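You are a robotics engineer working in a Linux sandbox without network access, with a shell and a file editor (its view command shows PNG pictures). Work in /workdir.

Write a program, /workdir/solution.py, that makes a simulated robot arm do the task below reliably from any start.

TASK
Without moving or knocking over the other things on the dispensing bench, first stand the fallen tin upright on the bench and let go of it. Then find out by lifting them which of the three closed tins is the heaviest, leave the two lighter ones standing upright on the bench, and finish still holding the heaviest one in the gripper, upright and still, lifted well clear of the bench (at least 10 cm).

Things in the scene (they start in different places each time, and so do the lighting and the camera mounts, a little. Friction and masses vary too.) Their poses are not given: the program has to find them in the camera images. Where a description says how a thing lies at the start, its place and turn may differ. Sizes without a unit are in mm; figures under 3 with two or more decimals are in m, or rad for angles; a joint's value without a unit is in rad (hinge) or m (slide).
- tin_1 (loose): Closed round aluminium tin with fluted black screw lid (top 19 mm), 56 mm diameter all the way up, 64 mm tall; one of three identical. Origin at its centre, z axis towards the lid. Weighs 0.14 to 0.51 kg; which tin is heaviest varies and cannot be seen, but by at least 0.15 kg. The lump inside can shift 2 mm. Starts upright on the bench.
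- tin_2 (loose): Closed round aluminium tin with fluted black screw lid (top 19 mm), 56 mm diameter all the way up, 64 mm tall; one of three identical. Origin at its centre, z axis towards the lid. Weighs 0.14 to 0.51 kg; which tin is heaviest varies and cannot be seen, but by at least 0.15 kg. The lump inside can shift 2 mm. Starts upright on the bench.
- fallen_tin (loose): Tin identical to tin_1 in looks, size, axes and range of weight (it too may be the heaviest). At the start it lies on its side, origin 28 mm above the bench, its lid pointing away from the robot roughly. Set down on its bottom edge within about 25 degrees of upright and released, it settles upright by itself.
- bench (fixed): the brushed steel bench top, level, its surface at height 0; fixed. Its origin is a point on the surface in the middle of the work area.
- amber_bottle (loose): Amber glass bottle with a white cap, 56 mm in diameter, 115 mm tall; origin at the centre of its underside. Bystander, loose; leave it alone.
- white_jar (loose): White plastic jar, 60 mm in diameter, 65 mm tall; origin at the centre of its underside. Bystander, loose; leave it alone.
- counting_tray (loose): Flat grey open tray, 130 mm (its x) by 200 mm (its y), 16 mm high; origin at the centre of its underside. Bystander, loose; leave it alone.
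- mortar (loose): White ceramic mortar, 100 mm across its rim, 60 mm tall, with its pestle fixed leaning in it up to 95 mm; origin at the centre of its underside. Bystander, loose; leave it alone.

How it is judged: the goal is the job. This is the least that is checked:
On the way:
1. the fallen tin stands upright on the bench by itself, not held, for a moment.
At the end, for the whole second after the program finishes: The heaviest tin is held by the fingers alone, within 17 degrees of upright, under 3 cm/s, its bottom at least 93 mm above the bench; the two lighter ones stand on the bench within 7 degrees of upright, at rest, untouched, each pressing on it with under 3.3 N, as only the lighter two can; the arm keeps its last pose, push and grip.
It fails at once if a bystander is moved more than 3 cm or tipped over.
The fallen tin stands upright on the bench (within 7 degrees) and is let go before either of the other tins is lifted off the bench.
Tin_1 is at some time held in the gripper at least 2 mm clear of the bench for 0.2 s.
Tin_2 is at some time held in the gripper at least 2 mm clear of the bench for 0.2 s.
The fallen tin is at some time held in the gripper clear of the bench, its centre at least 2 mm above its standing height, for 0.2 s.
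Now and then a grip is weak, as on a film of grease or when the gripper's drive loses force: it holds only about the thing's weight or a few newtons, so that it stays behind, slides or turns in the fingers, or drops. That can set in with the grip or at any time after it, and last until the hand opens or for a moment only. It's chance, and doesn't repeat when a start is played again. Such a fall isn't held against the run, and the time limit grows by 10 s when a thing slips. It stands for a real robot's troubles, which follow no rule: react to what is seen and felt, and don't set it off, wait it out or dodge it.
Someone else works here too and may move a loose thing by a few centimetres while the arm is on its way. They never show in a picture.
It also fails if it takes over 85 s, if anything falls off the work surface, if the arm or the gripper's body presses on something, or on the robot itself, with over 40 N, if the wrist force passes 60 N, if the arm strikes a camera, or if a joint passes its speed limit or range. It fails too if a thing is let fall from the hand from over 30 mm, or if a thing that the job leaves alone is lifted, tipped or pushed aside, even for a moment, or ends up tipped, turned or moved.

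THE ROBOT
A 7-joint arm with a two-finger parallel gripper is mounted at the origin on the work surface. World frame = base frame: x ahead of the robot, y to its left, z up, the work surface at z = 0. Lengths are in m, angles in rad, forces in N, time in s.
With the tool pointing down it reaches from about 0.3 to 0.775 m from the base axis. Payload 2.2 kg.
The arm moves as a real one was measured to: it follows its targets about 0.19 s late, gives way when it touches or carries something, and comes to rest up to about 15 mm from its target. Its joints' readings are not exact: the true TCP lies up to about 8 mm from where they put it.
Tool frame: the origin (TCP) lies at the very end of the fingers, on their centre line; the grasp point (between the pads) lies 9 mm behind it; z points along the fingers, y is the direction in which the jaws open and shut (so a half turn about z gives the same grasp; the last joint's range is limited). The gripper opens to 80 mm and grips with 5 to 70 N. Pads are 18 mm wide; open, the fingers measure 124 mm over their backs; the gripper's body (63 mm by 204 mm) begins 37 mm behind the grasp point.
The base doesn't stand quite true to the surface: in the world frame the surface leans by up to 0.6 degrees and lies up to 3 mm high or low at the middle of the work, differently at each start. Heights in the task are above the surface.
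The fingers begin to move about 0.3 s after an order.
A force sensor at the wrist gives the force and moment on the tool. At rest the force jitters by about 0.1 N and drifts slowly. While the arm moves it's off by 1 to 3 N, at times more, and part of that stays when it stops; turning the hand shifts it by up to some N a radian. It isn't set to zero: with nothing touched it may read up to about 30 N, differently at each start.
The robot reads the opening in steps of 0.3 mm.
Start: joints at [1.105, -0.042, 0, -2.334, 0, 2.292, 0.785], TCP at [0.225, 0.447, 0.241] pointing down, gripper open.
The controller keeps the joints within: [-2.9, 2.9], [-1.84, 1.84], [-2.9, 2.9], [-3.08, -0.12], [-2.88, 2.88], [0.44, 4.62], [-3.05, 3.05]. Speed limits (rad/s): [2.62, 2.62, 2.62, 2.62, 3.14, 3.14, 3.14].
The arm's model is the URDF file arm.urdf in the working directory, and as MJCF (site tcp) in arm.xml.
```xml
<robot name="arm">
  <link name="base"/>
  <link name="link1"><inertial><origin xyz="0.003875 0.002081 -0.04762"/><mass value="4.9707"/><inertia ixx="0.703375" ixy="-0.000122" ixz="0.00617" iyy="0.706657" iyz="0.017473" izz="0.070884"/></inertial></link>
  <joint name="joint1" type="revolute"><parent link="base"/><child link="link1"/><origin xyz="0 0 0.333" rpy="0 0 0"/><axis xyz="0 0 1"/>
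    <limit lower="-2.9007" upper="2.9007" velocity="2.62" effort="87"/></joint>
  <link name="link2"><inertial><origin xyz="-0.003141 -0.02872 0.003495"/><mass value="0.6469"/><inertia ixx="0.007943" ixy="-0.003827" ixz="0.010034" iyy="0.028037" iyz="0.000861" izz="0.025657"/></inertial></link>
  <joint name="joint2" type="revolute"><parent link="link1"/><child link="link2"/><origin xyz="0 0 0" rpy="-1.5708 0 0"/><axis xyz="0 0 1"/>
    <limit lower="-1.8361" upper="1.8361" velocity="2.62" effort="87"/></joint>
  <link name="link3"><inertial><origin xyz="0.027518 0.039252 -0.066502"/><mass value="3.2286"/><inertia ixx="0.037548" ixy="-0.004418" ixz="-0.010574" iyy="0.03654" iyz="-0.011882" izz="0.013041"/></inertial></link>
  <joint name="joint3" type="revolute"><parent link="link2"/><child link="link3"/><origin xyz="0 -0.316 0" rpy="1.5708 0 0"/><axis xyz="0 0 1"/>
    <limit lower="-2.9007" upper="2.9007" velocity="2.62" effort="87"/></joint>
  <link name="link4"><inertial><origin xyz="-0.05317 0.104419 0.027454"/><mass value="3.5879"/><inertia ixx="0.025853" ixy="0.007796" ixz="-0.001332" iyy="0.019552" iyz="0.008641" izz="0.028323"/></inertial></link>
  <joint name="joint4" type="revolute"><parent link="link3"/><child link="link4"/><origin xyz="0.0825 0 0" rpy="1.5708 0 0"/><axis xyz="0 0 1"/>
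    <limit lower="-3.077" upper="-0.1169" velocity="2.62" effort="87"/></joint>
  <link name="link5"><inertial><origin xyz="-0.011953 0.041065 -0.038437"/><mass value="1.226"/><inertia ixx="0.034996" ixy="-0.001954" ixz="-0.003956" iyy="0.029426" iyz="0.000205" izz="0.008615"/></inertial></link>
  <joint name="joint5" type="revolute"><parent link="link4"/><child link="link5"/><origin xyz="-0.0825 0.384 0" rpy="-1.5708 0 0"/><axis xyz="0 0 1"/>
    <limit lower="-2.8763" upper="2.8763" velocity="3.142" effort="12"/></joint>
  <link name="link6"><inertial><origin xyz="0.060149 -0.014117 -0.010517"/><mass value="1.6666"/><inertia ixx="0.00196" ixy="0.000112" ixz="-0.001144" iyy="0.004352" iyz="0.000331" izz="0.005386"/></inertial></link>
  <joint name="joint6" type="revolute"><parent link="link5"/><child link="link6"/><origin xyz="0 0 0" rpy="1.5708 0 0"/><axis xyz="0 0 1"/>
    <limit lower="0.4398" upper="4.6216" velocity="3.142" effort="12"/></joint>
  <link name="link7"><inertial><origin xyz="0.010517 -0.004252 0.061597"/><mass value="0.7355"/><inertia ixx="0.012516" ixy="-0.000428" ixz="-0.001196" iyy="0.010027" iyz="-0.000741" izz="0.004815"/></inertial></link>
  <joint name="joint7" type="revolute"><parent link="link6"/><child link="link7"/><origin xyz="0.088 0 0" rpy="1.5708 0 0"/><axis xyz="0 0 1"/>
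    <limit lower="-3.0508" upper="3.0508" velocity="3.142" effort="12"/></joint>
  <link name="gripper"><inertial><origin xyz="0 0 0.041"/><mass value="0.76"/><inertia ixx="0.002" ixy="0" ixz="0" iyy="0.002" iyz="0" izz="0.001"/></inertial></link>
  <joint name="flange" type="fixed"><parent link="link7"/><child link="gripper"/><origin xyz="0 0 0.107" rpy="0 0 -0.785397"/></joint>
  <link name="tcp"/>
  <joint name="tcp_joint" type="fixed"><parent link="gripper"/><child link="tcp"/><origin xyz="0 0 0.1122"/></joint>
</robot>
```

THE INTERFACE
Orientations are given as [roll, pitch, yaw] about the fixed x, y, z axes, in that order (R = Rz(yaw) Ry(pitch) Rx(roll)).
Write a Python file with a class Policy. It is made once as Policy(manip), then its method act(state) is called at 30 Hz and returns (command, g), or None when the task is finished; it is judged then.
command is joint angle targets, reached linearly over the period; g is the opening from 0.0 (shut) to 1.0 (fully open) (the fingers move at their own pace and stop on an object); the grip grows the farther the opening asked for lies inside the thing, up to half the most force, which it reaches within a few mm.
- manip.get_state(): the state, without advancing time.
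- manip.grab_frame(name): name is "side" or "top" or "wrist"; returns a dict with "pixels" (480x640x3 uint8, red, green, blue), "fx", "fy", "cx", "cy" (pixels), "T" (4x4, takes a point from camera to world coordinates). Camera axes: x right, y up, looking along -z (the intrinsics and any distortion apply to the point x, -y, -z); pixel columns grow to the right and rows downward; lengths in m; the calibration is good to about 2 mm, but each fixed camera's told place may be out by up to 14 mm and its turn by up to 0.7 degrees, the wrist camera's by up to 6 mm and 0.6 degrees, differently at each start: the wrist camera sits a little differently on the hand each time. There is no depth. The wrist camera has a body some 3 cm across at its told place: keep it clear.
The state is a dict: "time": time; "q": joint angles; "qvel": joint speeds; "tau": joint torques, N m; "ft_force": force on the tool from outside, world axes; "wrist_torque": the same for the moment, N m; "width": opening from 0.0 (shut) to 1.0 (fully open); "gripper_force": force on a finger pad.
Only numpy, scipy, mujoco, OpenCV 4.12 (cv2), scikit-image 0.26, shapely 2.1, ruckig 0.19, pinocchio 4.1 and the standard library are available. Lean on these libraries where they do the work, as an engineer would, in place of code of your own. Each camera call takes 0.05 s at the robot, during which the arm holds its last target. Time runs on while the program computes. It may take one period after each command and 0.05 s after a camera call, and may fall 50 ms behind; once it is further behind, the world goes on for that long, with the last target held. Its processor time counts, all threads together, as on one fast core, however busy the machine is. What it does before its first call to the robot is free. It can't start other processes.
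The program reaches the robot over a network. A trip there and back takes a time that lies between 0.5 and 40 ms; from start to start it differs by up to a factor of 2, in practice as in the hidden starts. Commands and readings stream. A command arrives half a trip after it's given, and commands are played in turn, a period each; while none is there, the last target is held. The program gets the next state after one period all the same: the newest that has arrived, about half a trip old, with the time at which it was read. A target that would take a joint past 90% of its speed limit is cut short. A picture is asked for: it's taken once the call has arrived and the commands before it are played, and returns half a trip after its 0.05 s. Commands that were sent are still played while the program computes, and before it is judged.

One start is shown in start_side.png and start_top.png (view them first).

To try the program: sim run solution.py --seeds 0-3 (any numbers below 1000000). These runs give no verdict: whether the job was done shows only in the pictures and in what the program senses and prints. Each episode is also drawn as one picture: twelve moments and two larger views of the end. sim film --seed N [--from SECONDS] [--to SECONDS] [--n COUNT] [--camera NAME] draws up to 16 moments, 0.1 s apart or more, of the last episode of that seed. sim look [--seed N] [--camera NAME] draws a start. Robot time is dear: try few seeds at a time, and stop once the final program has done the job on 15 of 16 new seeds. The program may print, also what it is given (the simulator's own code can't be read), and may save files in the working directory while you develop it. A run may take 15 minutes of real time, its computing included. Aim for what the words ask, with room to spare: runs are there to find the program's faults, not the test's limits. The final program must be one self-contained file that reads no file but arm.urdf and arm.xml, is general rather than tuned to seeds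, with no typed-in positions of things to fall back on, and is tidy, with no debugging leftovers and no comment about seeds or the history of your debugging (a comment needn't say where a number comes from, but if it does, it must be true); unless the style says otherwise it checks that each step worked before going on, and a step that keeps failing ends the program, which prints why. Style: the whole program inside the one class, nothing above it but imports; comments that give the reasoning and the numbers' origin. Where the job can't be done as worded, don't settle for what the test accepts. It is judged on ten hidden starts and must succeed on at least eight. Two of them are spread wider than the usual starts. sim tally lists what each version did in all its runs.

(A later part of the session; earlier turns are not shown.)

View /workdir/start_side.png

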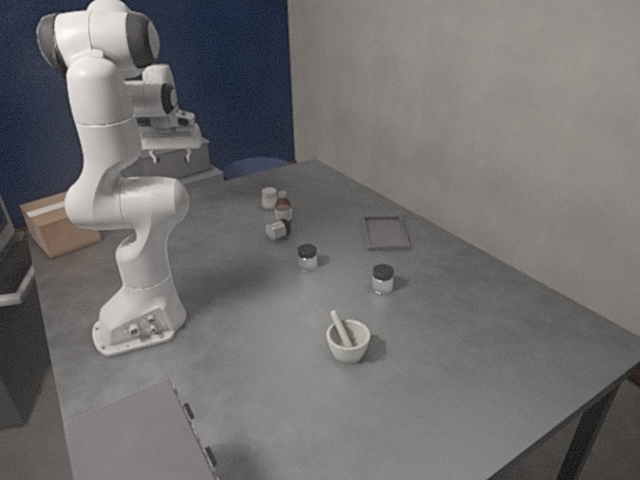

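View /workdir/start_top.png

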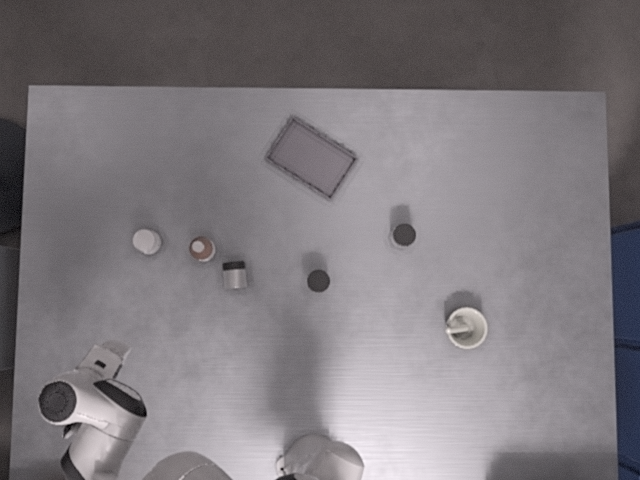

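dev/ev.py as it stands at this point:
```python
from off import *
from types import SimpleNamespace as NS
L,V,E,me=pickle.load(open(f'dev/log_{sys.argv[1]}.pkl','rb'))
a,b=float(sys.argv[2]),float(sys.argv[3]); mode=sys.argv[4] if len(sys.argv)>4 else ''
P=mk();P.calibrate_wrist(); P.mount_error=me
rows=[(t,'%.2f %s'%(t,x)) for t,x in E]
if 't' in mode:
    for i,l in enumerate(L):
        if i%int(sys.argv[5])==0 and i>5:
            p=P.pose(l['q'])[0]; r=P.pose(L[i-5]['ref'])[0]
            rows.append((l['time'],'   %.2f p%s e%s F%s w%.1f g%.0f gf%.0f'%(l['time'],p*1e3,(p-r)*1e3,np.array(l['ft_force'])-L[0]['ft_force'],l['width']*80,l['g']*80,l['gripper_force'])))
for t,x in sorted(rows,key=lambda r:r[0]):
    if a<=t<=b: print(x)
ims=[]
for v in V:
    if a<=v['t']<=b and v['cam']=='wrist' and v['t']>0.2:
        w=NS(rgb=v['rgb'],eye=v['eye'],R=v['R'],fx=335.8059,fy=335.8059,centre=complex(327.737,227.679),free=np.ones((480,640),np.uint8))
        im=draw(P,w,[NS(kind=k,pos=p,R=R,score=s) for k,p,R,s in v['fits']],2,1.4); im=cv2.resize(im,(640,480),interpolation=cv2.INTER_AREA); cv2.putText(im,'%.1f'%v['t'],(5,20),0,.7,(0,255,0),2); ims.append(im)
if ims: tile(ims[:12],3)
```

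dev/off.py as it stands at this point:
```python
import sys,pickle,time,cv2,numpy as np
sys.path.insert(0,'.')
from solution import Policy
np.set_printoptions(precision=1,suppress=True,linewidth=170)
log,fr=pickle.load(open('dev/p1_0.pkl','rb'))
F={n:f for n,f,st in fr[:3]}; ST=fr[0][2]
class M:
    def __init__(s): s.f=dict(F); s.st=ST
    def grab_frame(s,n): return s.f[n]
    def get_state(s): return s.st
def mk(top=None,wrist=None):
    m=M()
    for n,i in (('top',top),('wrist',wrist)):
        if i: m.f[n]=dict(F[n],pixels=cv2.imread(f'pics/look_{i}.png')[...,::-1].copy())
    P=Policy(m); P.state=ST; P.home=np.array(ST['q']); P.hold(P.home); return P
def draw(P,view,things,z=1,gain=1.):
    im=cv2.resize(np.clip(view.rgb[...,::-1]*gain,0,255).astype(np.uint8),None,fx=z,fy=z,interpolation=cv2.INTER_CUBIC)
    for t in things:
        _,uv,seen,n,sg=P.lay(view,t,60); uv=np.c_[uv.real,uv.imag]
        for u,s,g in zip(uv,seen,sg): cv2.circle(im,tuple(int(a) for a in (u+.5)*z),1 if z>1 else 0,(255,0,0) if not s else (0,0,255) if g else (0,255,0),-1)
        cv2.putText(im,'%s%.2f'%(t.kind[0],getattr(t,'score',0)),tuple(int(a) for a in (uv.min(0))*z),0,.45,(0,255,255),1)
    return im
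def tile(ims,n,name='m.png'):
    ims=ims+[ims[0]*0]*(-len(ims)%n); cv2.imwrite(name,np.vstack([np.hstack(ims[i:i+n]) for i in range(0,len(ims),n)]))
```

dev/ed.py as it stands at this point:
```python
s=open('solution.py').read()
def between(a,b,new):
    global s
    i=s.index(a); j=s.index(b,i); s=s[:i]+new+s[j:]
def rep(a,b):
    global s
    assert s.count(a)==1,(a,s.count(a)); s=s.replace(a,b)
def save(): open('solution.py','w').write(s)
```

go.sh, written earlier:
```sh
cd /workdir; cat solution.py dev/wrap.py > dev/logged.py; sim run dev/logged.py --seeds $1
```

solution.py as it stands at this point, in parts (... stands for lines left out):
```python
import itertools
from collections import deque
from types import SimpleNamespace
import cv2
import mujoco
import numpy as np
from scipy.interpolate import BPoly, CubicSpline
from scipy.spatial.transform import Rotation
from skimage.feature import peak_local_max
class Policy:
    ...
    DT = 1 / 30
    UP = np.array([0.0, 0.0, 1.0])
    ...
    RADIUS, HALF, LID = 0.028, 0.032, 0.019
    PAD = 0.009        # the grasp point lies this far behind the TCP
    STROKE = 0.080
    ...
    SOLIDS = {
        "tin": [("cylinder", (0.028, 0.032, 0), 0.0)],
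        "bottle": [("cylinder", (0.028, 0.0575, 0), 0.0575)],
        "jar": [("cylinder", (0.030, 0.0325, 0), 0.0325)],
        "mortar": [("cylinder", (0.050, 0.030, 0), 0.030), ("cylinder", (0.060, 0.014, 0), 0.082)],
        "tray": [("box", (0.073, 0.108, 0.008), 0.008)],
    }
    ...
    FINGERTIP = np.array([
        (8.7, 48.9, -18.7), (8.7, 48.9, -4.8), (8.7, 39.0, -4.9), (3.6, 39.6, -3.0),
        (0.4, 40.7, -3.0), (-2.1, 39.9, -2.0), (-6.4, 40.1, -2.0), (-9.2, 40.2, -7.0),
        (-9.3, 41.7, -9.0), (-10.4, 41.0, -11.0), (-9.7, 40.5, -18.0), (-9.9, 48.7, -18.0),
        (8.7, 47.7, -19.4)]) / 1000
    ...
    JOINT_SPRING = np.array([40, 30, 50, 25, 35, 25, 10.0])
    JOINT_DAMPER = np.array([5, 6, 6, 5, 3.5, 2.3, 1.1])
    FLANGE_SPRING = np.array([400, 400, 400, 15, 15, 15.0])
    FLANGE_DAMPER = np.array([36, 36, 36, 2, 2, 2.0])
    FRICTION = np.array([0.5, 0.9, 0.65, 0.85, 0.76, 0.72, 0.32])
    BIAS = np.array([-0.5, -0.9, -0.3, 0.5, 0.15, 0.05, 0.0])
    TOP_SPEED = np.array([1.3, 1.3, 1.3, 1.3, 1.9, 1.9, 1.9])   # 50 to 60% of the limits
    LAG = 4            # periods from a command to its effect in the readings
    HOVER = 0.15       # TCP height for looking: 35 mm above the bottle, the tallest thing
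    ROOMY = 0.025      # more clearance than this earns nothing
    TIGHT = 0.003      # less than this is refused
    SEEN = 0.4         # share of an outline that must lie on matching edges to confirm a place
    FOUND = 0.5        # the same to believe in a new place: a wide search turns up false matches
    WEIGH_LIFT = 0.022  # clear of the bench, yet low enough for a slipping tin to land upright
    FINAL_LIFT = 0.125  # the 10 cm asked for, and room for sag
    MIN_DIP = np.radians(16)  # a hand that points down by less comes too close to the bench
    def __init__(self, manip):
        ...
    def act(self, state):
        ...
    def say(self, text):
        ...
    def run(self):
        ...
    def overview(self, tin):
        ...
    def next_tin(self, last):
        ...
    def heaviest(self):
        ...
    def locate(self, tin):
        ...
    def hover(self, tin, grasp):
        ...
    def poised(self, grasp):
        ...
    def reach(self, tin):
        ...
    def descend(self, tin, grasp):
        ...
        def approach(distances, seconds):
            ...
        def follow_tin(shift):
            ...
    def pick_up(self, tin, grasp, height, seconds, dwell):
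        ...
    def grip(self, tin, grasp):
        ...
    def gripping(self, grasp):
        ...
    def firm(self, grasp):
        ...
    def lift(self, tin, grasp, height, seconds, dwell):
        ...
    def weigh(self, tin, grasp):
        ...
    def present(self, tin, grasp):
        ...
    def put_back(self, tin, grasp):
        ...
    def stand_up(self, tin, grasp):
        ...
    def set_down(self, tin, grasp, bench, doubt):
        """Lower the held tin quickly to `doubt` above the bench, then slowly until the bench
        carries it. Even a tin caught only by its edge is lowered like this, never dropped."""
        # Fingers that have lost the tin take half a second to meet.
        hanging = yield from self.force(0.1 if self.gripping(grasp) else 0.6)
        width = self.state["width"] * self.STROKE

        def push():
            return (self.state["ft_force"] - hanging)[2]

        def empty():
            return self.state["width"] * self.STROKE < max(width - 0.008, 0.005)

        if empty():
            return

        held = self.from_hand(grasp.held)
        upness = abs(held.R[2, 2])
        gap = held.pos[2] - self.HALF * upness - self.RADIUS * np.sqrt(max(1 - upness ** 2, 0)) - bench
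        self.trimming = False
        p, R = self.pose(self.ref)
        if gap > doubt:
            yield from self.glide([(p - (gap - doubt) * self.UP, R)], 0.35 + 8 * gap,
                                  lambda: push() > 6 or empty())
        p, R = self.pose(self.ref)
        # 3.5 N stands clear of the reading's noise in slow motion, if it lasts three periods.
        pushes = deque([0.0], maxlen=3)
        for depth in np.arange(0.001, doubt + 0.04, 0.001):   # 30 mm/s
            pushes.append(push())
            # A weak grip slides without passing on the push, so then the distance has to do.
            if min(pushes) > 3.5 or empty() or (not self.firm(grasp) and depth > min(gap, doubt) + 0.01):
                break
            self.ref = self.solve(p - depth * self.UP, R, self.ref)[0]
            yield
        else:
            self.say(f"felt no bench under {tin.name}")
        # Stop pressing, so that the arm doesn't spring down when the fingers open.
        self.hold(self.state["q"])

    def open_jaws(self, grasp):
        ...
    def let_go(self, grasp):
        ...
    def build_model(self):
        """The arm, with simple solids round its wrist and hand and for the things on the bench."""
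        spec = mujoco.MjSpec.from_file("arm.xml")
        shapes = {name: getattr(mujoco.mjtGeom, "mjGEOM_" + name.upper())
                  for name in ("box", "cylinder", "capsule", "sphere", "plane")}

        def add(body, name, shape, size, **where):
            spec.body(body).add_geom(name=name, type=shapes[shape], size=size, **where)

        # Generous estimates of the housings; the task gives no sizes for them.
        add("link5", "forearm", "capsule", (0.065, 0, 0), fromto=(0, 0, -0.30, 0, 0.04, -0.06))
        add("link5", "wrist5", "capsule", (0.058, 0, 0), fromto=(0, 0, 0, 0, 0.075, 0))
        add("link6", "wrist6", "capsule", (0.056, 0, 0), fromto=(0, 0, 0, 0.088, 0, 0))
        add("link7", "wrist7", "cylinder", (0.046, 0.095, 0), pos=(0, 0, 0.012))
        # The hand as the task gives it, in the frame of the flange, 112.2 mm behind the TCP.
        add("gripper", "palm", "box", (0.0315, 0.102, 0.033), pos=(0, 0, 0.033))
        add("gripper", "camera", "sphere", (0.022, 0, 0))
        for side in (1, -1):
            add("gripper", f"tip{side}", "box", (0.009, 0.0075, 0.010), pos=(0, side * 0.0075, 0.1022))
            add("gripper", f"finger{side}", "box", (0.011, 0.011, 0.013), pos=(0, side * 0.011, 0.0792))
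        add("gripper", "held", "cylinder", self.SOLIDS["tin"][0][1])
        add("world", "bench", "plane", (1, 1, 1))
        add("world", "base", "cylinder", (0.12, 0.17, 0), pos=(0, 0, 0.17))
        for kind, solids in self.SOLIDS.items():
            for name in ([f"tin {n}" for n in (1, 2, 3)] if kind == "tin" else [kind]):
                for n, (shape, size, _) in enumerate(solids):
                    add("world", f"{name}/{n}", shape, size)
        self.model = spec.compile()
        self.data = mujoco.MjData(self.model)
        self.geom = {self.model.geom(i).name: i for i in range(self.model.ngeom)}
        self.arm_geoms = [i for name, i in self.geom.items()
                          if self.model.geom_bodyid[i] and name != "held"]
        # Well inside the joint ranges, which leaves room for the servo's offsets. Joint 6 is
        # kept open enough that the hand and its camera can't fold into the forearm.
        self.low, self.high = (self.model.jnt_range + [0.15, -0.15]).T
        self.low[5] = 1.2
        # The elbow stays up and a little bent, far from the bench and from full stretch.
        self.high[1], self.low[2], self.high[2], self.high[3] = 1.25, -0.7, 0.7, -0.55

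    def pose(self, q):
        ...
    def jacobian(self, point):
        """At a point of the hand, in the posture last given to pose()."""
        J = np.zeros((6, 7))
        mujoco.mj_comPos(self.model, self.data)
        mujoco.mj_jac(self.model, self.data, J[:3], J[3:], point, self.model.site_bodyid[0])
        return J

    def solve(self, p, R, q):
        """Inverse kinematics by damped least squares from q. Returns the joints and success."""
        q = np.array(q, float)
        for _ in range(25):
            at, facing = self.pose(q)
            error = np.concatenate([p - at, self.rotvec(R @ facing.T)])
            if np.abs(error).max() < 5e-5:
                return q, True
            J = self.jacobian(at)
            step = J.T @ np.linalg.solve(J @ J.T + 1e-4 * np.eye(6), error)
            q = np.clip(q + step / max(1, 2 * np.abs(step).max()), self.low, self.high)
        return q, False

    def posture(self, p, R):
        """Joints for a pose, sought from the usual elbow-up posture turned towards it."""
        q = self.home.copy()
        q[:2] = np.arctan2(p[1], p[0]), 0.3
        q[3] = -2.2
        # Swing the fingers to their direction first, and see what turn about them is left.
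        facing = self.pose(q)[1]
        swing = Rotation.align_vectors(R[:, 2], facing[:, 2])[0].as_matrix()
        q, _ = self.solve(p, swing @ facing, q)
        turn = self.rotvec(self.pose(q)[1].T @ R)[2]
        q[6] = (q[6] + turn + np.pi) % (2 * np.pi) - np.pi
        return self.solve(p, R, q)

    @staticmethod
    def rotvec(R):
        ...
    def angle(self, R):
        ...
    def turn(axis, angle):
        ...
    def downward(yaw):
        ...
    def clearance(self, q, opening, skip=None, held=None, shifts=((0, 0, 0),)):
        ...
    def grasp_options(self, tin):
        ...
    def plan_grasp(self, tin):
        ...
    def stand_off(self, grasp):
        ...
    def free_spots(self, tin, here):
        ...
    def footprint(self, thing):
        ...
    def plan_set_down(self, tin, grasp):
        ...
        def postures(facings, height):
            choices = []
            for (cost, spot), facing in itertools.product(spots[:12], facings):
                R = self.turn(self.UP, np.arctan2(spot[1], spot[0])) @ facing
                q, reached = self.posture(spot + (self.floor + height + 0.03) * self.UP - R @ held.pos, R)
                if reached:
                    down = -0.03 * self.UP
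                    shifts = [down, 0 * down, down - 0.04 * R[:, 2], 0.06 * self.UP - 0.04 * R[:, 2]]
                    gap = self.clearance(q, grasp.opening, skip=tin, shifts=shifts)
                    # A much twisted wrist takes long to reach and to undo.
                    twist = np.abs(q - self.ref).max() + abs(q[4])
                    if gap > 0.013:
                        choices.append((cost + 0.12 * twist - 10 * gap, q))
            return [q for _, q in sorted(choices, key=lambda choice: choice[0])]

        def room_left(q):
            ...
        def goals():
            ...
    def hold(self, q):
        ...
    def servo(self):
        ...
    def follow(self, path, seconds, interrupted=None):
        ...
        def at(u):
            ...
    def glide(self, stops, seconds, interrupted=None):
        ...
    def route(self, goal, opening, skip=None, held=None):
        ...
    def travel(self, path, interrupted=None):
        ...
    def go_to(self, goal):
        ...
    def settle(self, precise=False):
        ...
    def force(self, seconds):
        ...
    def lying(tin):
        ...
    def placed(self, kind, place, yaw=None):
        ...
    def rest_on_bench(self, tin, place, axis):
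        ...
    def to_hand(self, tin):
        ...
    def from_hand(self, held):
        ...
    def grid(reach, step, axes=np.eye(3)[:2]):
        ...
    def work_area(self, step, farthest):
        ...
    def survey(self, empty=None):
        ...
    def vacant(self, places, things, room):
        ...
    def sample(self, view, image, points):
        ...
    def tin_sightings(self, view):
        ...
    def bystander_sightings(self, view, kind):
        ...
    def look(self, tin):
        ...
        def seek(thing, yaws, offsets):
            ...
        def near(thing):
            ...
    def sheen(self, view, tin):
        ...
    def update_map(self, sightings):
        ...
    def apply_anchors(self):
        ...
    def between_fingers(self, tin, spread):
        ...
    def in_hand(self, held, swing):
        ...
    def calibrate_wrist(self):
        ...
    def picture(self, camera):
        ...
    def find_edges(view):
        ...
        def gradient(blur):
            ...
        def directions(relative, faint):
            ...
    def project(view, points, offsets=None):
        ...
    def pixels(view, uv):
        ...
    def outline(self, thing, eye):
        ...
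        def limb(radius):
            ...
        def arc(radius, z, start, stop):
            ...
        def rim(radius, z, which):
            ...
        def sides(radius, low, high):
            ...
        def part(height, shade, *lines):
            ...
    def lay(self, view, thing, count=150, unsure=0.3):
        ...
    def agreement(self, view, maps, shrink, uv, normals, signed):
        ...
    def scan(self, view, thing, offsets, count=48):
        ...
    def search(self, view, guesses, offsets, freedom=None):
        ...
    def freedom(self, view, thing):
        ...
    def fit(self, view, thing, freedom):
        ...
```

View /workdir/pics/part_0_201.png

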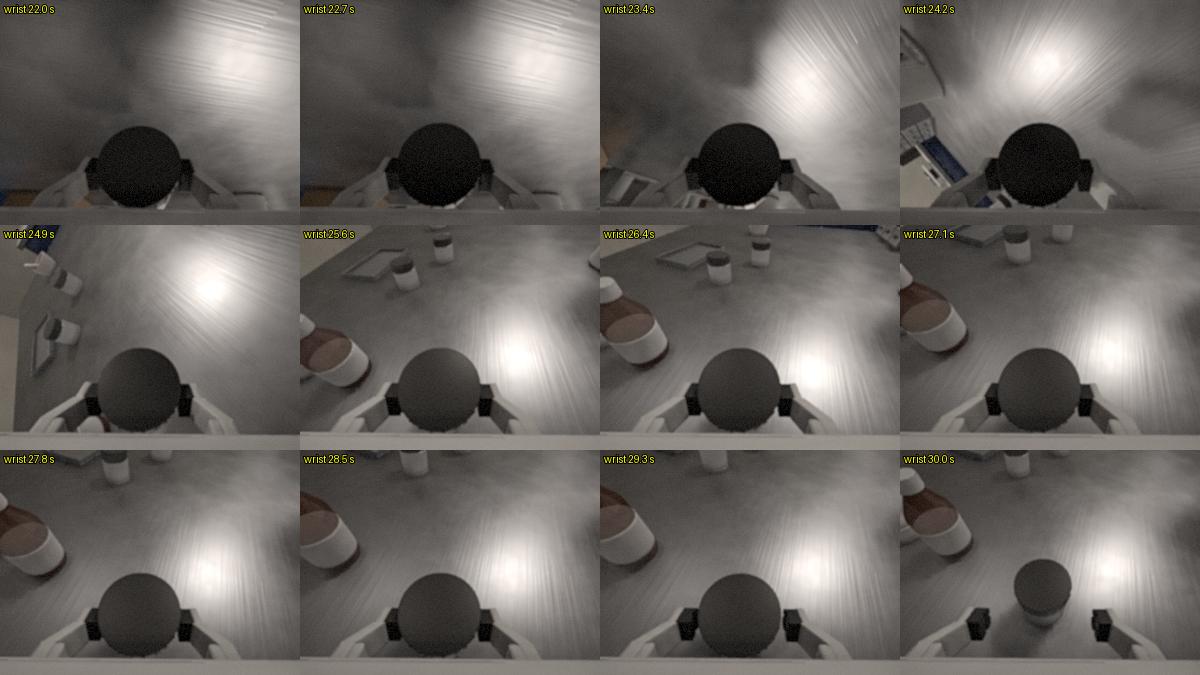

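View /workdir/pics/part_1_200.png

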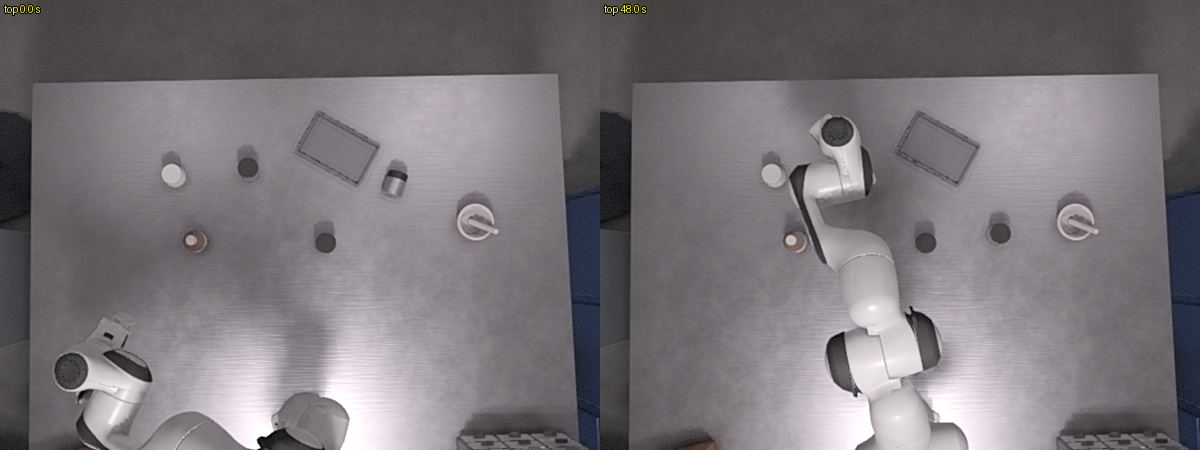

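```bash
cd /workdir && bash dev/go.sh 201-201 | tee /tmp/o.txt; K=$(grep -oP 'log \K\d+' /tmp/o.txt); python dev/ev.py $K 17 32 | cut -c1-170
```

```text
seed 201: ran (66.1 s, 2.18 s of it while the program computed)
  peaks (forces smoothed over 0.04 s; joint_speed as a share of its limit): {'wrist_N': 9.29, 'joint_speed': 0.61}
  printed:
    log 85945
     17.3 s  tin 3 lies on its side
     30.8 s  tin 3 stands upright
     35.5 s  tin 3 weighs 2.51 N
     45.1 s  tin 1 weighs 4.91 N
     54.0 s  tin 2 weighs 1.82 N
     63.0 s  tin 1 weighs 4.87 N
     64.7 s  holding the heaviest, tin 1
seed 201 drawn, picture: /workdir/pics/film_35_201.png
1 run
17.28 tin 3 lies on its side
17.28 plan tin 3 pos [365.8 371.2  29.1] c22 o80 span56 tilt25
17.43 plan tin 3 pos [365.9 371.2  29.1] c23 o80 span56 tilt25
19.98 between [-14.   -2.   -0.2] d [-0.2 -1.4 -1. ] ang 0.6 sc [0.68]
20.81 between [-14.1  -0.5  -0.1] d [-0.3 -0.5  0.1] ang 0.9 sc [0.52]
22.01 in_hand [-13.9  -0.5  -0.2] d [ 0.2  0.  -0.1] ang 0.0 sc [0.81]
26.38 in_hand [-13.4  -0.4  -0.9] d [ 0.5  0.1 -0.7] ang 0.0 sc [0.85]
27.61 hold tcp [363.6 367.7  47.1] floor 1.3
29.24 plan tin 3 pos [362.2 373.9  33.3] c25 o80 span56 tilt0
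30.75 tin 3 stands upright
30.75 plan tin 3 pos [362.8 372.8  33.8] c25 o80 span56 tilt0
30.88 plan tin 3 pos [362.8 372.9  33.8] c25 o80 span56 tilt0
```

```bash
cd /workdir && python - <<'EOF'
import cv2,numpy as np
im=cv2.imread('pics/part_0_201.png')
t=[im[r*225:(r+1)*225,c*300:(c+1)*300] for r in range(3) for c in range(4)]
for i,x in enumerate(t[:10]):
    g=cv2.cvtColor(x,cv2.COLOR_BGR2GRAY).astype(float)[105:145,134:146].mean(1); d=-np.diff(g); k=d.argmax(); print(i,105+k+ (d[k+1]-d[k-1])/(d[k-1:k+2].sum()))
cv2.imwrite('m.png',np.hstack([cv2.resize(cv2.convertScaleAbs(t[i][110:225,80:200],alpha=2),None,fx=4,fy=4,interpolation=cv2.INTER_CUBIC) for i in (0,1,2,6)]))
EOF
```

View /workdir/m.png

```text
0 125.14788732394366
1 122.04371584699453
2 122.15129533678757
3 122.17616959064327
4 122.07681940700809
5 122.01744186046511
6 122.14122681883025
7 122.13904982618772
8 122.1370328425821
9 122.13118527042577
```

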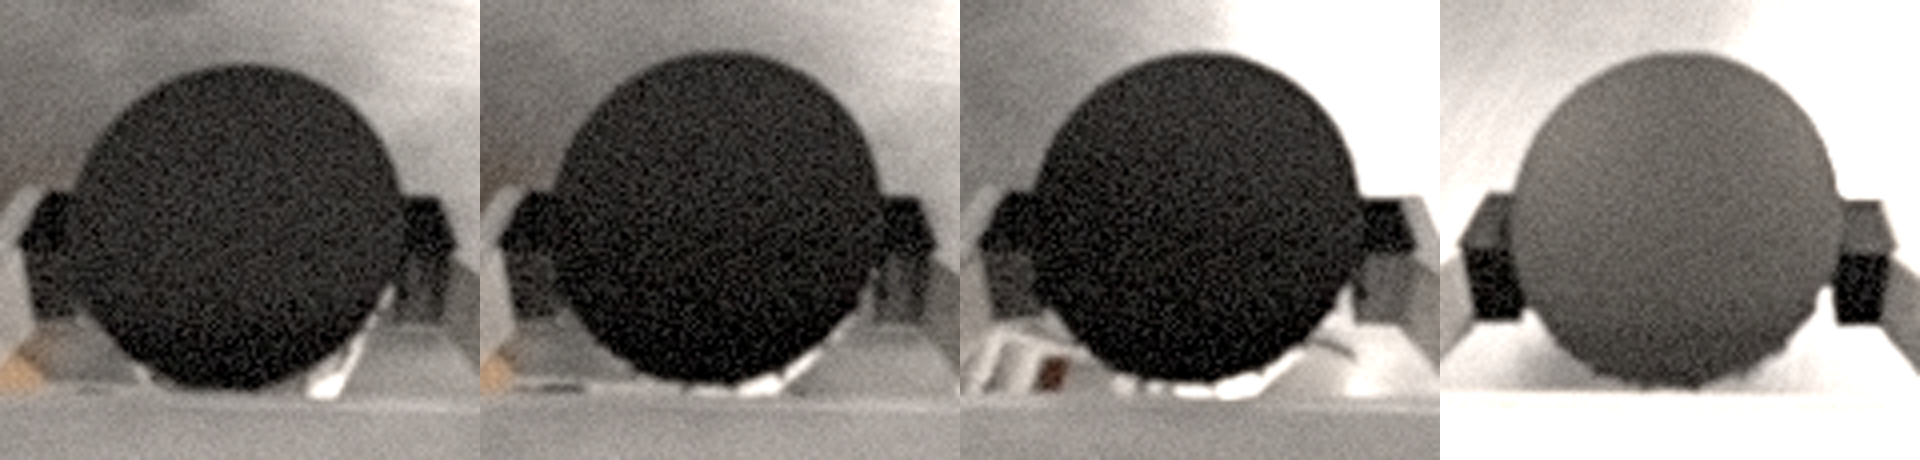

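```bash
cd /workdir && sim run solution.py --seeds 204-209
```

```text
seed 204: ran (57.17 s, 2.46 s of it while the program computed)
  peaks (forces smoothed over 0.04 s; joint_speed as a share of its limit): {'wrist_N': 7.22, 'joint_speed': 0.61}
  printed:
     18.4 s  tin 3 stands upright
     23.3 s  tin 3 weighs 1.67 N
     32.5 s  tin 2 weighs 4.51 N
     43.5 s  tin 1 weighs 2.62 N
     54.2 s  tin 2 weighs 4.65 N
     55.9 s  holding the heaviest, tin 2
seed 205: ran (53.66 s, 2.12 s of it while the program computed)
  peaks (forces smoothed over 0.04 s; joint_speed as a share of its limit): {'wrist_N': 8.2, 'joint_speed': 0.6}
  printed:
     18.1 s  tin 3 stands upright
     22.8 s  tin 3 weighs 1.80 N
     32.3 s  tin 1 weighs 5.01 N
     41.7 s  tin 2 weighs 2.42 N
     50.7 s  tin 1 weighs 4.96 N
     52.4 s  holding the heaviest, tin 1
seed 206: ran (57.13 s, 1.97 s of it while the program computed)
  peaks (forces smoothed over 0.04 s; joint_speed as a share of its limit): {'wrist_N': 8.36, 'joint_speed': 0.6}
  printed:
      9.4 s  the grip on tin 3 is weak; gripping again
     19.5 s  tin 3 stands upright
     24.5 s  tin 3 weighs 1.71 N
     34.0 s  tin 2 weighs 4.98 N
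     43.7 s  tin 1 weighs 2.32 N
     54.1 s  tin 2 weighs 5.03 N
     55.8 s  holding the heaviest, tin 2
seed 207: ran (72.46 s, 2.12 s of it while the program computed)
  peaks (forces smoothed over 0.04 s; joint_speed as a share of its limit): {'wrist_N': 9.31, 'joint_speed': 0.61}
  printed:
     16.1 s  tin 3 lies on its side
     28.8 s  tin 3 stands upright
     33.1 s  the grip on tin 3 is weak; gripping again
     35.9 s  tin 3 weighs 4.85 N
     45.9 s  the grip on tin 1 is weak; gripping again
     48.7 s  tin 1 weighs 2.53 N
     58.7 s  tin 2 weighs 1.58 N
     69.5 s  tin 3 weighs 4.77 N
     71.2 s  holding the heaviest, tin 3
seed 208: ran (58.23 s, 2.11 s of it while the program computed)
  peaks (forces smoothed over 0.04 s; joint_speed as a share of its limit): {'wrist_N': 10.22, 'joint_speed': 0.61}
  printed:
     15.8 s  felt no bench under tin 3
     19.7 s  tin 3 stands upright
     26.0 s  tin 3 weighs 4.94 N
     35.7 s  tin 1 weighs 2.59 N
     45.2 s  tin 2 weighs 2.06 N
     55.3 s  tin 3 weighs 4.78 N
     56.9 s  holding the heaviest, tin 3
seed 209: ran (45.84 s, 1.65 s of it while the program computed)
  peaks (forces smoothed over 0.04 s; joint_speed as a share of its limit): {'wrist_N': 7.72, 'joint_speed': 0.61}
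  printed:
     18.3 s  tin 3 stands upright
     23.1 s  tin 3 weighs 1.77 N
     33.0 s  tin 1 weighs 2.57 N
     42.9 s  tin 2 weighs 4.81 N
     44.5 s  holding the heaviest, tin 2
seed 204 drawn, picture: /workdir/pics/film_41_204.png
seed 205 drawn, picture: /workdir/pics/film_41_205.png
seed 206 drawn, picture: /workdir/pics/film_41_206.png
seed 207 drawn, picture: /workdir/pics/film_41_207.png
seed 208 drawn, picture: /workdir/pics/film_41_208.png
seed 209 drawn, picture: /workdir/pics/film_41_209.png
6 run
```

```bash
cd /workdir && sim film --seed 208 --from 8 --to 17.5 --n 16 --camera wrist; sim film --seed 208 --from 12.5 --to 17.5 --n 6 --camera side
```

```text
picture: /workdir/pics/part_2_208.png
picture: /workdir/pics/part_3_208.png
```

View /workdir/pics/part_2_208.png

View /workdir/pics/part_3_208.png

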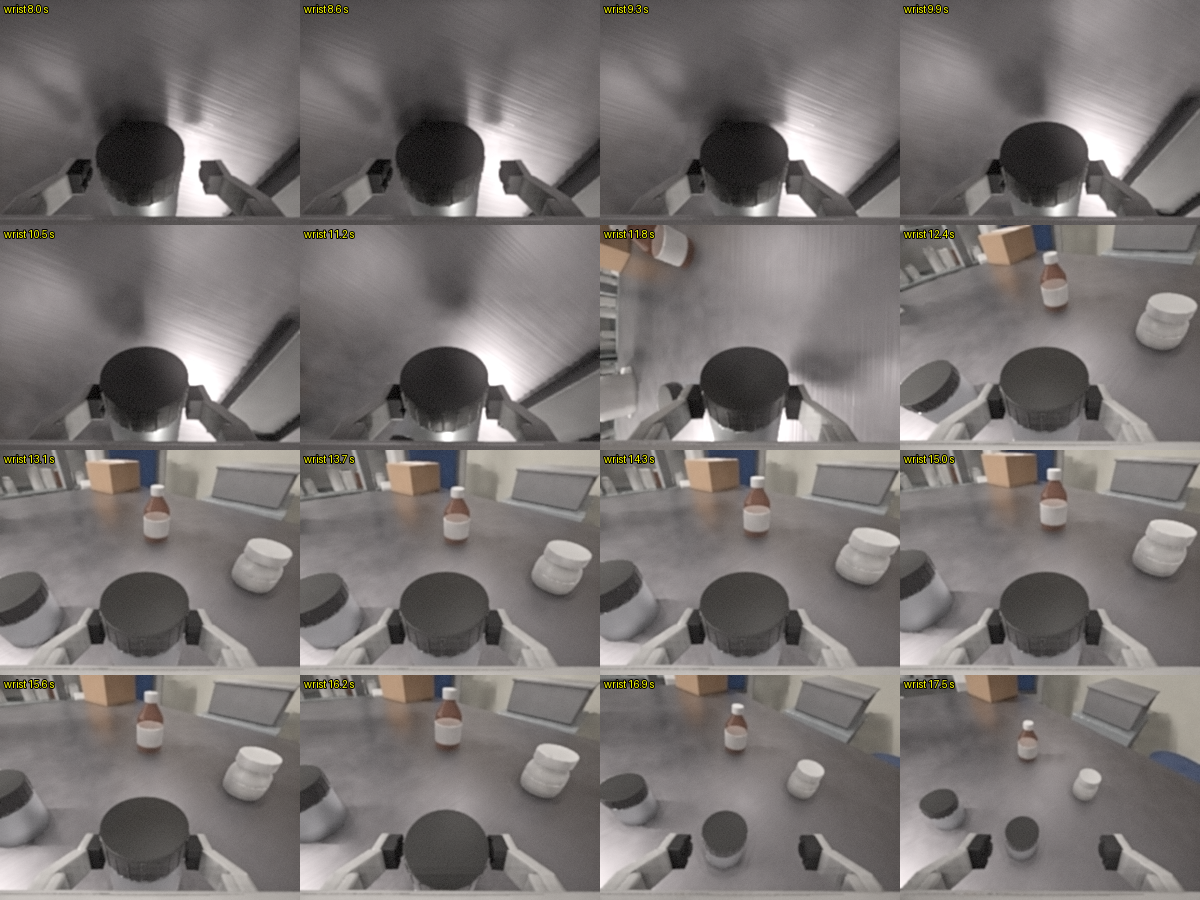

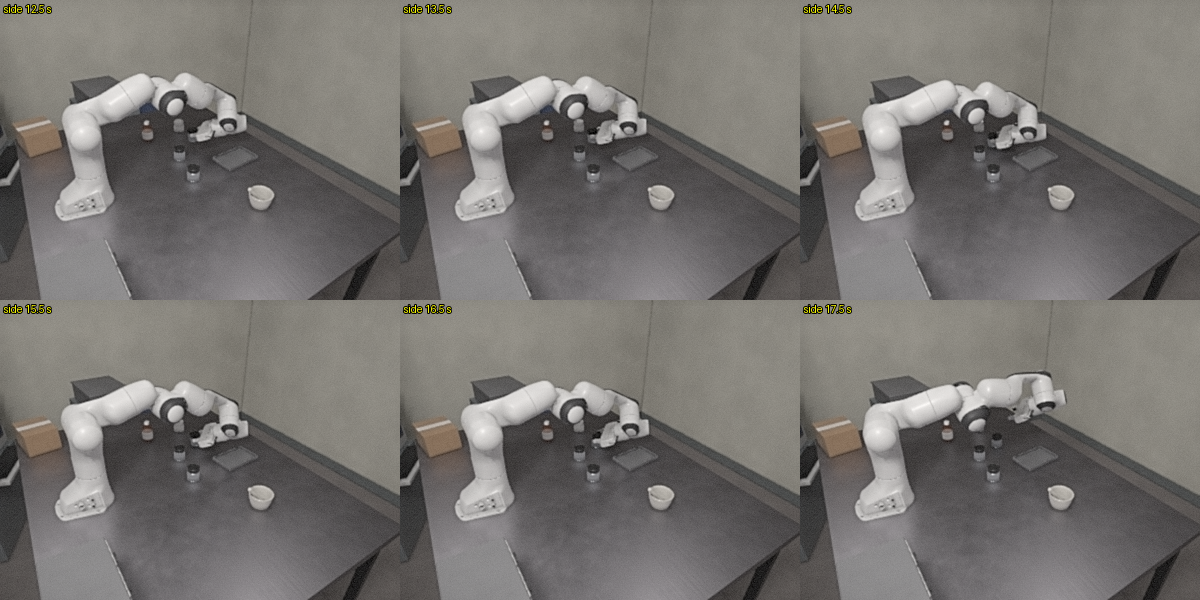

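```bash
cd /workdir && bash dev/go.sh 208-208 | tee /tmp/o.txt; K=$(grep -oP 'log \K\d+' /tmp/o.txt); python dev/ev.py $K 10 20 | cut -c1-170; python dev/ev.py $K 13 17 t 3| cut -c1-170; cat > dev/q.py <<EOF
from off import *
L,V,E,me=pickle.load(open('dev/log_$K.pkl','rb')); P=mk(); np.set_printoptions(precision=3)
for l in L[::4]:
    if 13<l['time']<16.5: print('%.2f'%l['time'],l['ref'],P.pose(l['ref'])[0],P.pose(l['ref'])[1][:,2],np.array(l['q'])-l['ref'])
EOF
python dev/q.py
```

```text
seed 208: ran (56.57 s, 2.15 s of it while the program computed)
  peaks (forces smoothed over 0.04 s; joint_speed as a share of its limit): {'wrist_N': 8.97, 'joint_speed': 0.62}
  printed:
    log 93206
     15.6 s  felt no bench under tin 3
     19.5 s  tin 3 stands upright
     25.2 s  tin 3 weighs 4.94 N
     34.3 s  tin 1 weighs 2.63 N
     43.4 s  tin 2 weighs 2.01 N
     53.5 s  tin 3 weighs 5.02 N
     55.2 s  holding the heaviest, tin 3
seed 208 drawn, picture: /workdir/pics/film_42_208.png
1 run
10.14 in_hand [-8.7 -0.1 -4.2] d [ 0.2  0.  -0.1] ang 0.0 sc [0.82]
13.18 in_hand [-9.1 -0.1 -3.8] d [-0.4  0.   0.3] ang 0.0 sc [0.83]
15.57 felt no bench under tin 3
15.57 hold tcp [590.4 180.6  59.5] floor 5.4
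17.21 plan tin 3 pos [573.3 176.8  37.4] c25 o80 span56 tilt0
19.48 tin 3 stands upright
19.48 plan tin 3 pos [601.4 177.6  37.2] c25 o80 span56 tilt0
   13.07 p[568.8 181.   77.7] e[ 0.2 -0.7 -0.6] F[-0.4  0.6 -4.7] w55.2 g0 gf35
13.18 in_hand [-9.1 -0.1 -3.8] d [-0.4  0.   0.3] ang 0.0 sc [0.83]
   13.24 p[568.6 181.   78.2] e[ 0.1 -0.7 -0. ] F[ 0.2  0.3 -4.8] w55.2 g0 gf35
   13.34 p[568.6 181.1  78.3] e[ 0.  -0.7  0.1] F[ 0.   0.4 -5. ] w55.2 g0 gf35
   13.44 p[568.5 181.1  78.1] e[-0.  -0.6 -0.1] F[-0.   0.3 -4.4] w55.2 g0 gf35
   13.54 p[568.4 181.1  76.1] e[-0.2 -0.6 -0.7] F[ 0.3  0.1 -4.4] w55.2 g0 gf35
   13.64 p[568.1 181.   71.6] e[-0.4 -0.7 -1.2] F[-0.4  0.2 -5. ] w55.2 g0 gf35
   13.74 p[568.1 180.8  66.1] e[-0.5 -0.9 -1.3] F[-0.3 -0.3 -5.1] w55.2 g0 gf35
   13.84 p[568.  180.3  62. ] e[-0.5 -1.4 -1. ] F[-0.3  0.7 -5.4] w55.2 g0 gf35
   13.94 p[568.1 180.2  60.9] e[-0.5 -1.6 -0. ] F[-0.1  0.2 -5.1] w55.2 g0 gf35
   14.04 p[568.4 180.1  59.4] e[-0.2 -1.6 -0.3] F[ 0.1  0.7 -4.4] w55.2 g0 gf35
   14.14 p[568.4 180.   56.5] e[-0.1 -1.7 -0.2] F[-0.1  0.6 -4.4] w55.2 g0 gf35
   14.24 p[568.4 179.9  53.5] e[-0.2 -1.8 -0.2] F[ 0.1  0.2 -4.8] w55.2 g0 gf35
   14.34 p[568.4 179.9  50.4] e[-0.2 -1.8 -0.3] F[ 0.1  0.3 -4.3] w55.2 g0 gf35
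   14.44 p[568.4 179.9  47.4] e[-0.2 -1.8 -0.3] F[-0.1  0.5 -4.5] w55.2 g0 gf35
   14.54 p[569.2 180.   46. ] e[ 0.4 -1.7  1. ] F[-0.6  0.3 -4.8] w55.2 g0 gf35
   14.64 p[572.1 180.5  47.3] e[ 1.3 -1.1  1.2] F[ 0.4  0.6 -4.4] w55.2 g0 gf35
   14.74 p[574.2 180.7  48.9] e[ 1.4 -0.8  1.9] F[ 0.4  0.4 -4.6] w55.2 g0 gf35
   14.84 p[576.3 180.5  49.6] e[ 1.6 -1.   1.7] F[-0.2  0.5 -5.2] w55.2 g0 gf35
   14.94 p[578.3 180.3  50.3] e[ 1.6 -1.3  1.1] F[-0.2  0.1 -4.9] w55.2 g0 gf35
   15.04 p[580.3 180.3  51.4] e[ 1.5 -1.3  0.8] F[ 0.5 -0.1 -4.3] w55.2 g0 gf35
   15.14 p[582.4 180.4  52.9] e[ 1.5 -1.3  0.8] F[ 0.2  0.8 -4.7] w55.2 g0 gf35
   15.24 p[584.4 180.5  54.4] e[ 1.5 -1.2  0.9] F[ 0.4  0.4 -5.2] w55.2 g0 gf35
   15.34 p[586.3 180.6  56. ] e[ 1.4 -1.2  1. ] F[-0.5  0.5 -4.5] w55.2 g0 gf35
   15.44 p[588.1 180.6  57.5] e[ 1.3 -1.1  1.2] F[ 0.   0.5 -5. ] w55.2 g0 gf35
   15.54 p[589.8 180.6  59. ] e[ 1.2 -1.1  1.3] F[ 0.2  0.4 -4.4] w55.2 g0 gf35
15.57 felt no bench under tin 3
15.57 hold tcp [590.4 180.6  59.5] floor 5.4
   15.64 p[591.5 180.6  60.5] e[ 1.  -1.1  1.5] F[-0.1 -0.3 -4.6] w55.2 g80 gf35
   15.74 p[592.5 180.6  60.1] e[ 2.1 -0.   0.6] F[-0.2 -0.  -3.8] w55.2 g80 gf35
   15.84 p[591.8 180.6  57. ] e[ 1.5  0.  -2.5] F[ 0.1 -0.1 -4.8] w55.2 g80 gf35
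   15.94 p[590.9 180.6  54.4] e[ 0.5  0.  -5.1] F[-0.4  1.  -0.1] w57.9 g80 gf0
   16.04 p[591.5 180.6  54.9] e[ 1.2 -0.  -4.6] F[-0.1  0.2  0.3] w66.9 g80 gf0
   16.14 p[592.5 180.6  55.8] e[ 2.1 -0.  -3.7] F[0.2 0.3 0.2] w76.6 g80 gf0
   16.24 p[593.  180.6  56.2] e[ 2.6 -0.1 -3.3] F[0.1 0.1 0.3] w79.7 g80 gf0
   16.34 p[593.5 180.5  56.7] e[ 3.1 -0.1 -2.9] F[-0.4  0.7 -0.7] w80.0 g80 gf0
   16.44 p[596.3 179.2  64.4] e[ 3.8 -0.2  1.6] F[-1.2  0.3 -3.4] w80.0 g80 gf0
   16.54 p[607.6 173.9  83.2] e[ 6.7 -1.1  8.3] F[-2.2  1.  -3.5] w80.0 g80 gf0
   16.64 p[629.  165.4 111.7] e[10.8 -2.5 13.5] F[ 1.8  1.1 -0.2] w80.0 g80 gf0
   16.74 p[650.3 156.4 143.6] e[10.  -2.6 14.6] F[ 2.3 -0.   3.7] w80.0 g80 gf0
   16.84 p[658.7 150.3 163.4] e[ 3.6 -0.9  9. ] F[1.2 0.6 3.9] w80.0 g80 gf0
   16.94 p[657.5 148.3 170.9] e[ 0.6 -0.1  3.9] F[-0.4  0.3 -0.6] w80.0 g80 gf0
13.04 [-0.077  1.166  0.164 -1.097  0.68   1.248 -1.686] [0.569 0.182 0.078] [-0.705  0.653 -0.276] [ 0.001 -0.001 -0.003 -0.    -0.001  0.002 -0.011]
13.24 [-0.077  1.166  0.164 -1.097  0.68   1.248 -1.686] [0.569 0.182 0.078] [-0.705  0.653 -0.276] [-0.    -0.001 -0.001 -0.    -0.001 -0.    -0.011]
13.38 [-0.077  1.169  0.164 -1.095  0.679  1.249 -1.687] [0.569 0.182 0.077] [-0.705  0.653 -0.276] [-0.001 -0.004 -0.001 -0.003 -0.    -0.001 -0.01 ]
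13.51 [-0.076  1.183  0.163 -1.084  0.677  1.251 -1.689] [0.569 0.182 0.071] [-0.705  0.653 -0.276] [-0.002 -0.015  0.    -0.011  0.001 -0.003 -0.008]
13.64 [-0.074  1.2    0.163 -1.07   0.675  1.253 -1.692] [0.569 0.182 0.064] [-0.705  0.653 -0.276] [-0.003 -0.017  0.001 -0.015  0.003 -0.005 -0.005]
13.78 [-0.073  1.208  0.162 -1.063  0.674  1.254 -1.693] [0.569 0.182 0.061] [-0.705  0.653 -0.276] [-0.004 -0.008  0.001 -0.008  0.003 -0.004 -0.004]
13.91 [-0.073  1.214  0.162 -1.059  0.674  1.255 -1.694] [0.569 0.182 0.059] [-0.705  0.653 -0.276] [-0.004 -0.005  0.001 -0.007  0.002 -0.003 -0.003]
14.04 [-0.072  1.224  0.162 -1.05   0.672  1.256 -1.696] [0.569 0.182 0.055] [-0.705  0.653 -0.276] [-0.005 -0.011  0.002 -0.01   0.002 -0.004 -0.001]
14.18 [-0.071  1.235  0.162 -1.041  0.671  1.256 -1.697] [0.569 0.182 0.051] [-0.705  0.653 -0.276] [-0.006 -0.011  0.002 -0.011  0.002 -0.004 -0.   ]
14.31 [-0.07   1.245  0.161 -1.032  0.67   1.257 -1.698] [0.569 0.182 0.047] [-0.705  0.653 -0.276] [-0.006 -0.011  0.002 -0.011  0.002 -0.004  0.001]
14.44 [-0.065  1.25   0.154 -1.021  0.675  1.255 -1.701] [0.57  0.182 0.046] [-0.704  0.653 -0.28 ] [-0.01  -0.005  0.01  -0.012 -0.004 -0.001  0.005]
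14.57 [-0.048  1.25   0.125 -1.01   0.697  1.247 -1.711] [0.573 0.182 0.047] [-0.701  0.653 -0.286] [-0.024  0.     0.034 -0.013 -0.024  0.007  0.014]
14.71 [-0.028  1.25   0.09  -0.998  0.724  1.237 -1.722] [0.575 0.182 0.048] [-0.698  0.653 -0.293] [-0.027  0.     0.041 -0.012 -0.026  0.009  0.023]
14.84 [-0.013  1.25   0.064 -0.987  0.745  1.23  -1.731] [0.578 0.182 0.05 ] [-0.695  0.653 -0.3  ] [-0.022  0.     0.033 -0.011 -0.02   0.007  0.02 ]
14.97 [-0.005  1.25   0.049 -0.977  0.756  1.226 -1.736] [0.581 0.182 0.052] [-0.692  0.653 -0.306] [-0.015  0.     0.021 -0.011 -0.012  0.005  0.014]
15.11 [-0.001  1.25   0.044 -0.968  0.76   1.226 -1.739] [0.584 0.182 0.054] [-0.689  0.653 -0.313] [-0.011  0.     0.013 -0.01  -0.006  0.003  0.012]
15.24 [-0.     1.25   0.042 -0.96   0.761  1.227 -1.74 ] [0.586 0.182 0.056] [-0.686  0.653 -0.32 ] [-0.009  0.     0.01  -0.009 -0.003  0.002  0.011]
15.38 [ 0.     1.25   0.042 -0.952  0.76   1.228 -1.742] [0.589 0.182 0.058] [-0.683  0.653 -0.326] [-0.008  0.     0.009 -0.009 -0.002  0.001  0.011]
15.51 [ 0.     1.25   0.043 -0.945  0.759  1.229 -1.743] [0.591 0.182 0.059] [-0.68   0.653 -0.333] [-0.008  0.     0.008 -0.008 -0.001 -0.001  0.011]
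15.64 [-0.008  1.25   0.051 -0.949  0.758  1.229 -1.733] [0.59  0.181 0.06 ] [-0.679  0.659 -0.324] [ 0.     0.     0.     0.004 -0.     0.    -0.001]
15.78 [-0.008  1.25   0.051 -0.949  0.758  1.229 -1.733] [0.59  0.181 0.06 ] [-0.679  0.659 -0.324] [ 0.     0.002 -0.     0.006 -0.     0.005 -0.001]
15.91 [-0.008  1.25   0.051 -0.949  0.758  1.229 -1.733] [0.59  0.181 0.06 ] [-0.679  0.659 -0.324] [ 0.     0.009 -0.     0.006 -0.     0.008 -0.001]
16.04 [-0.008  1.25   0.051 -0.949  0.758  1.229 -1.733] [0.59  0.181 0.06 ] [-0.679  0.659 -0.324] [ 0.     0.01  -0.     0.008 -0.     0.008 -0.001]
16.18 [-0.008  1.25   0.051 -0.949  0.758  1.228 -1.733] [0.59  0.181 0.06 ] [-0.679  0.659 -0.324] [ 0.     0.01  -0.     0.011  0.     0.008 -0.001]
16.31 [-0.017  1.25   0.061 -0.933  0.751  1.221 -1.723] [0.594 0.178 0.066] [-0.676  0.659 -0.328] [ 0.009  0.01  -0.01  -0.004  0.007  0.015 -0.01 ]
16.44 [-0.046  1.25   0.099 -0.864  0.72   1.204 -1.691] [0.611 0.171 0.089] [-0.66   0.662 -0.357] [ 0.03   0.01  -0.038 -0.054  0.034  0.017 -0.027]
```

```bash
cd /workdir && cat > dev/ed19.py <<'EOF'
from ed import *
rep('''        # Well inside the joint ranges, which leaves room for the servo's offsets. Joint 6 is
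        # kept open enough that the hand and its camera can't fold into the forearm.
        self.low, self.high = (self.model.jnt_range + [0.15, -0.15]).T
        self.low[5] = 1.2
        # The elbow stays up and a little bent, far from the bench and from full stretch.
        self.high[1], self.low[2], self.high[2], self.high[3] = 1.25, -0.7, 0.7, -0.55
''','''        # Inside the joint ranges, which leaves room for the servo's offsets. Joint 6 is kept
        # open enough that the hand and its camera can't fold into the forearm.
        self.low, self.high = (self.model.jnt_range + [0.1, -0.1]).T
        self.low[5] = 1.05
        # The elbow stays up and a little bent, far from the bench and from full stretch.
        self.high[1], self.low[2], self.high[2], self.high[3] = 1.4, -0.85, 0.85, -0.4
''')
rep('''    def solve(self, p, R, q):
        """Inverse kinematics by damped least squares from q. Returns the joints and success."""''',
'''    def solve(self, p, R, q, spare=0.0):
        """Inverse kinematics by damped least squares from q, keeping `spare` from the joints' limits.
        Returns the joints and success."""''')
rep("np.abs(step).max()), self.low, self.high)","np.abs(step).max()), self.low + spare, self.high - spare)")
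rep('''        """Joints for a pose, sought from the usual elbow-up posture turned towards it."""
''','''        """Joints for a pose, sought from the usual elbow-up posture turned towards it. They leave
        some travel for the short moves that start from there."""
''')
rep("q, _ = self.solve(p, swing @ facing, q)","q, _ = self.solve(p, swing @ facing, q, spare=0.15)")
rep('''        return self.solve(p, R, q)

''','''        return self.solve(p, R, q, spare=0.15)

''')
rep('''                q, reached = self.posture(spot + (self.floor + height + 0.03) * self.UP - R @ held.pos, R)
                if reached:
                    down = -0.03 * self.UP
                    shifts = [down, 0 * down, down - 0.04 * R[:, 2], 0.06 * self.UP - 0.04 * R[:, 2]]
                    gap''','''                p = spot + (self.floor + height + 0.03) * self.UP - R @ held.pos
                q, reached = self.posture(p, R)
                down, back = -0.03 * self.UP, -0.04 * R[:, 2]
                # The arm must also be able to feel on for the bench, and to back away afterwards.
                if reached and all(self.solve(p + shift, R, q)[1] for shift in (2 * down, back - 3 * down)):
                    shifts = [down, 0 * down, back + down, back - 2 * down]
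                    gap''')
rep('''            self.say(f"felt no bench under {tin.name}")''','''            raise RuntimeError(f"felt no bench under {tin.name}, so can't let go of it")''')
save()
EOF
python dev/t5.py > /tmp/t5_old.txt; PYTHONPATH=dev python dev/ed19.py; python dev/t5.py > /tmp/t5_new.txt; cat dev/t5.py; for f in old new; do grep -c "up0.00" /tmp/t5_$f.txt; grep -vE "\| r" /tmp/t5_$f.txt; grep -oP '\] \K[0-9.]+(?=s T)' /tmp/t5_$f.txt | sort -n | tail -2;  done; wc -l /tmp/t5_*.txt
```

```text
from off import *
from types import SimpleNamespace as NS
for i,tins,by in pickle.load(open('dev/maps.pkl','rb')):
    P=mk(); P.calibrate_wrist(); P.tins,P.bystanders=tins,by; out=str(i)
    for tin in tins[::-1]:
        t=time.process_time()
        g=P.plan_grasp(tin); a=g.held.R[:,2]
        out+=' | r%.2f c%2.0f o%2.0f tilt%3.0f %.2fs'%(np.linalg.norm(tin.pos[:2]),g.clearance*1e3,g.opening*1e3,np.degrees(np.arccos(-g.R[2,2])),time.process_time()-t)
        if P.lying(tin):
            out+=' dip%3.0f span%2.0f'%(np.degrees(np.arctan2(-a[2],a[0])),g.span*1e3)
            q=P.solve(g.p+[0,0,.05],g.R,g.q)[0]; P.hold(q); P.state=dict(P.state,q=q); t=time.process_time()
            try:
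                pa=P.plan_set_down(tin,g); q2=pa[-1]; t=time.process_time()-t; n=0; zs=[]
                for _ in P.travel(pa): n+=1; P.state['q']=P.ref; zs.append(P.from_hand(g.held).pos[2])
                h=P.from_hand(g.held); out+=' -> up%.2f d%.2f q%s %.2fs T%.1f z%.2f'%(h.R[2,2],np.linalg.norm((h.pos-tin.pos)[:2]),q2,t,n/30,max(zs))
                P.rest_on_bench(tin,h.pos,h.R[:,2]); P.hold(g.q)
            except RuntimeError as e: out+=str(e)
    print(out)
19
0.09
0.12
19
0.13
0.13
  112 /tmp/t5_new.txt
  112 /tmp/t5_old.txt
  224 total
```

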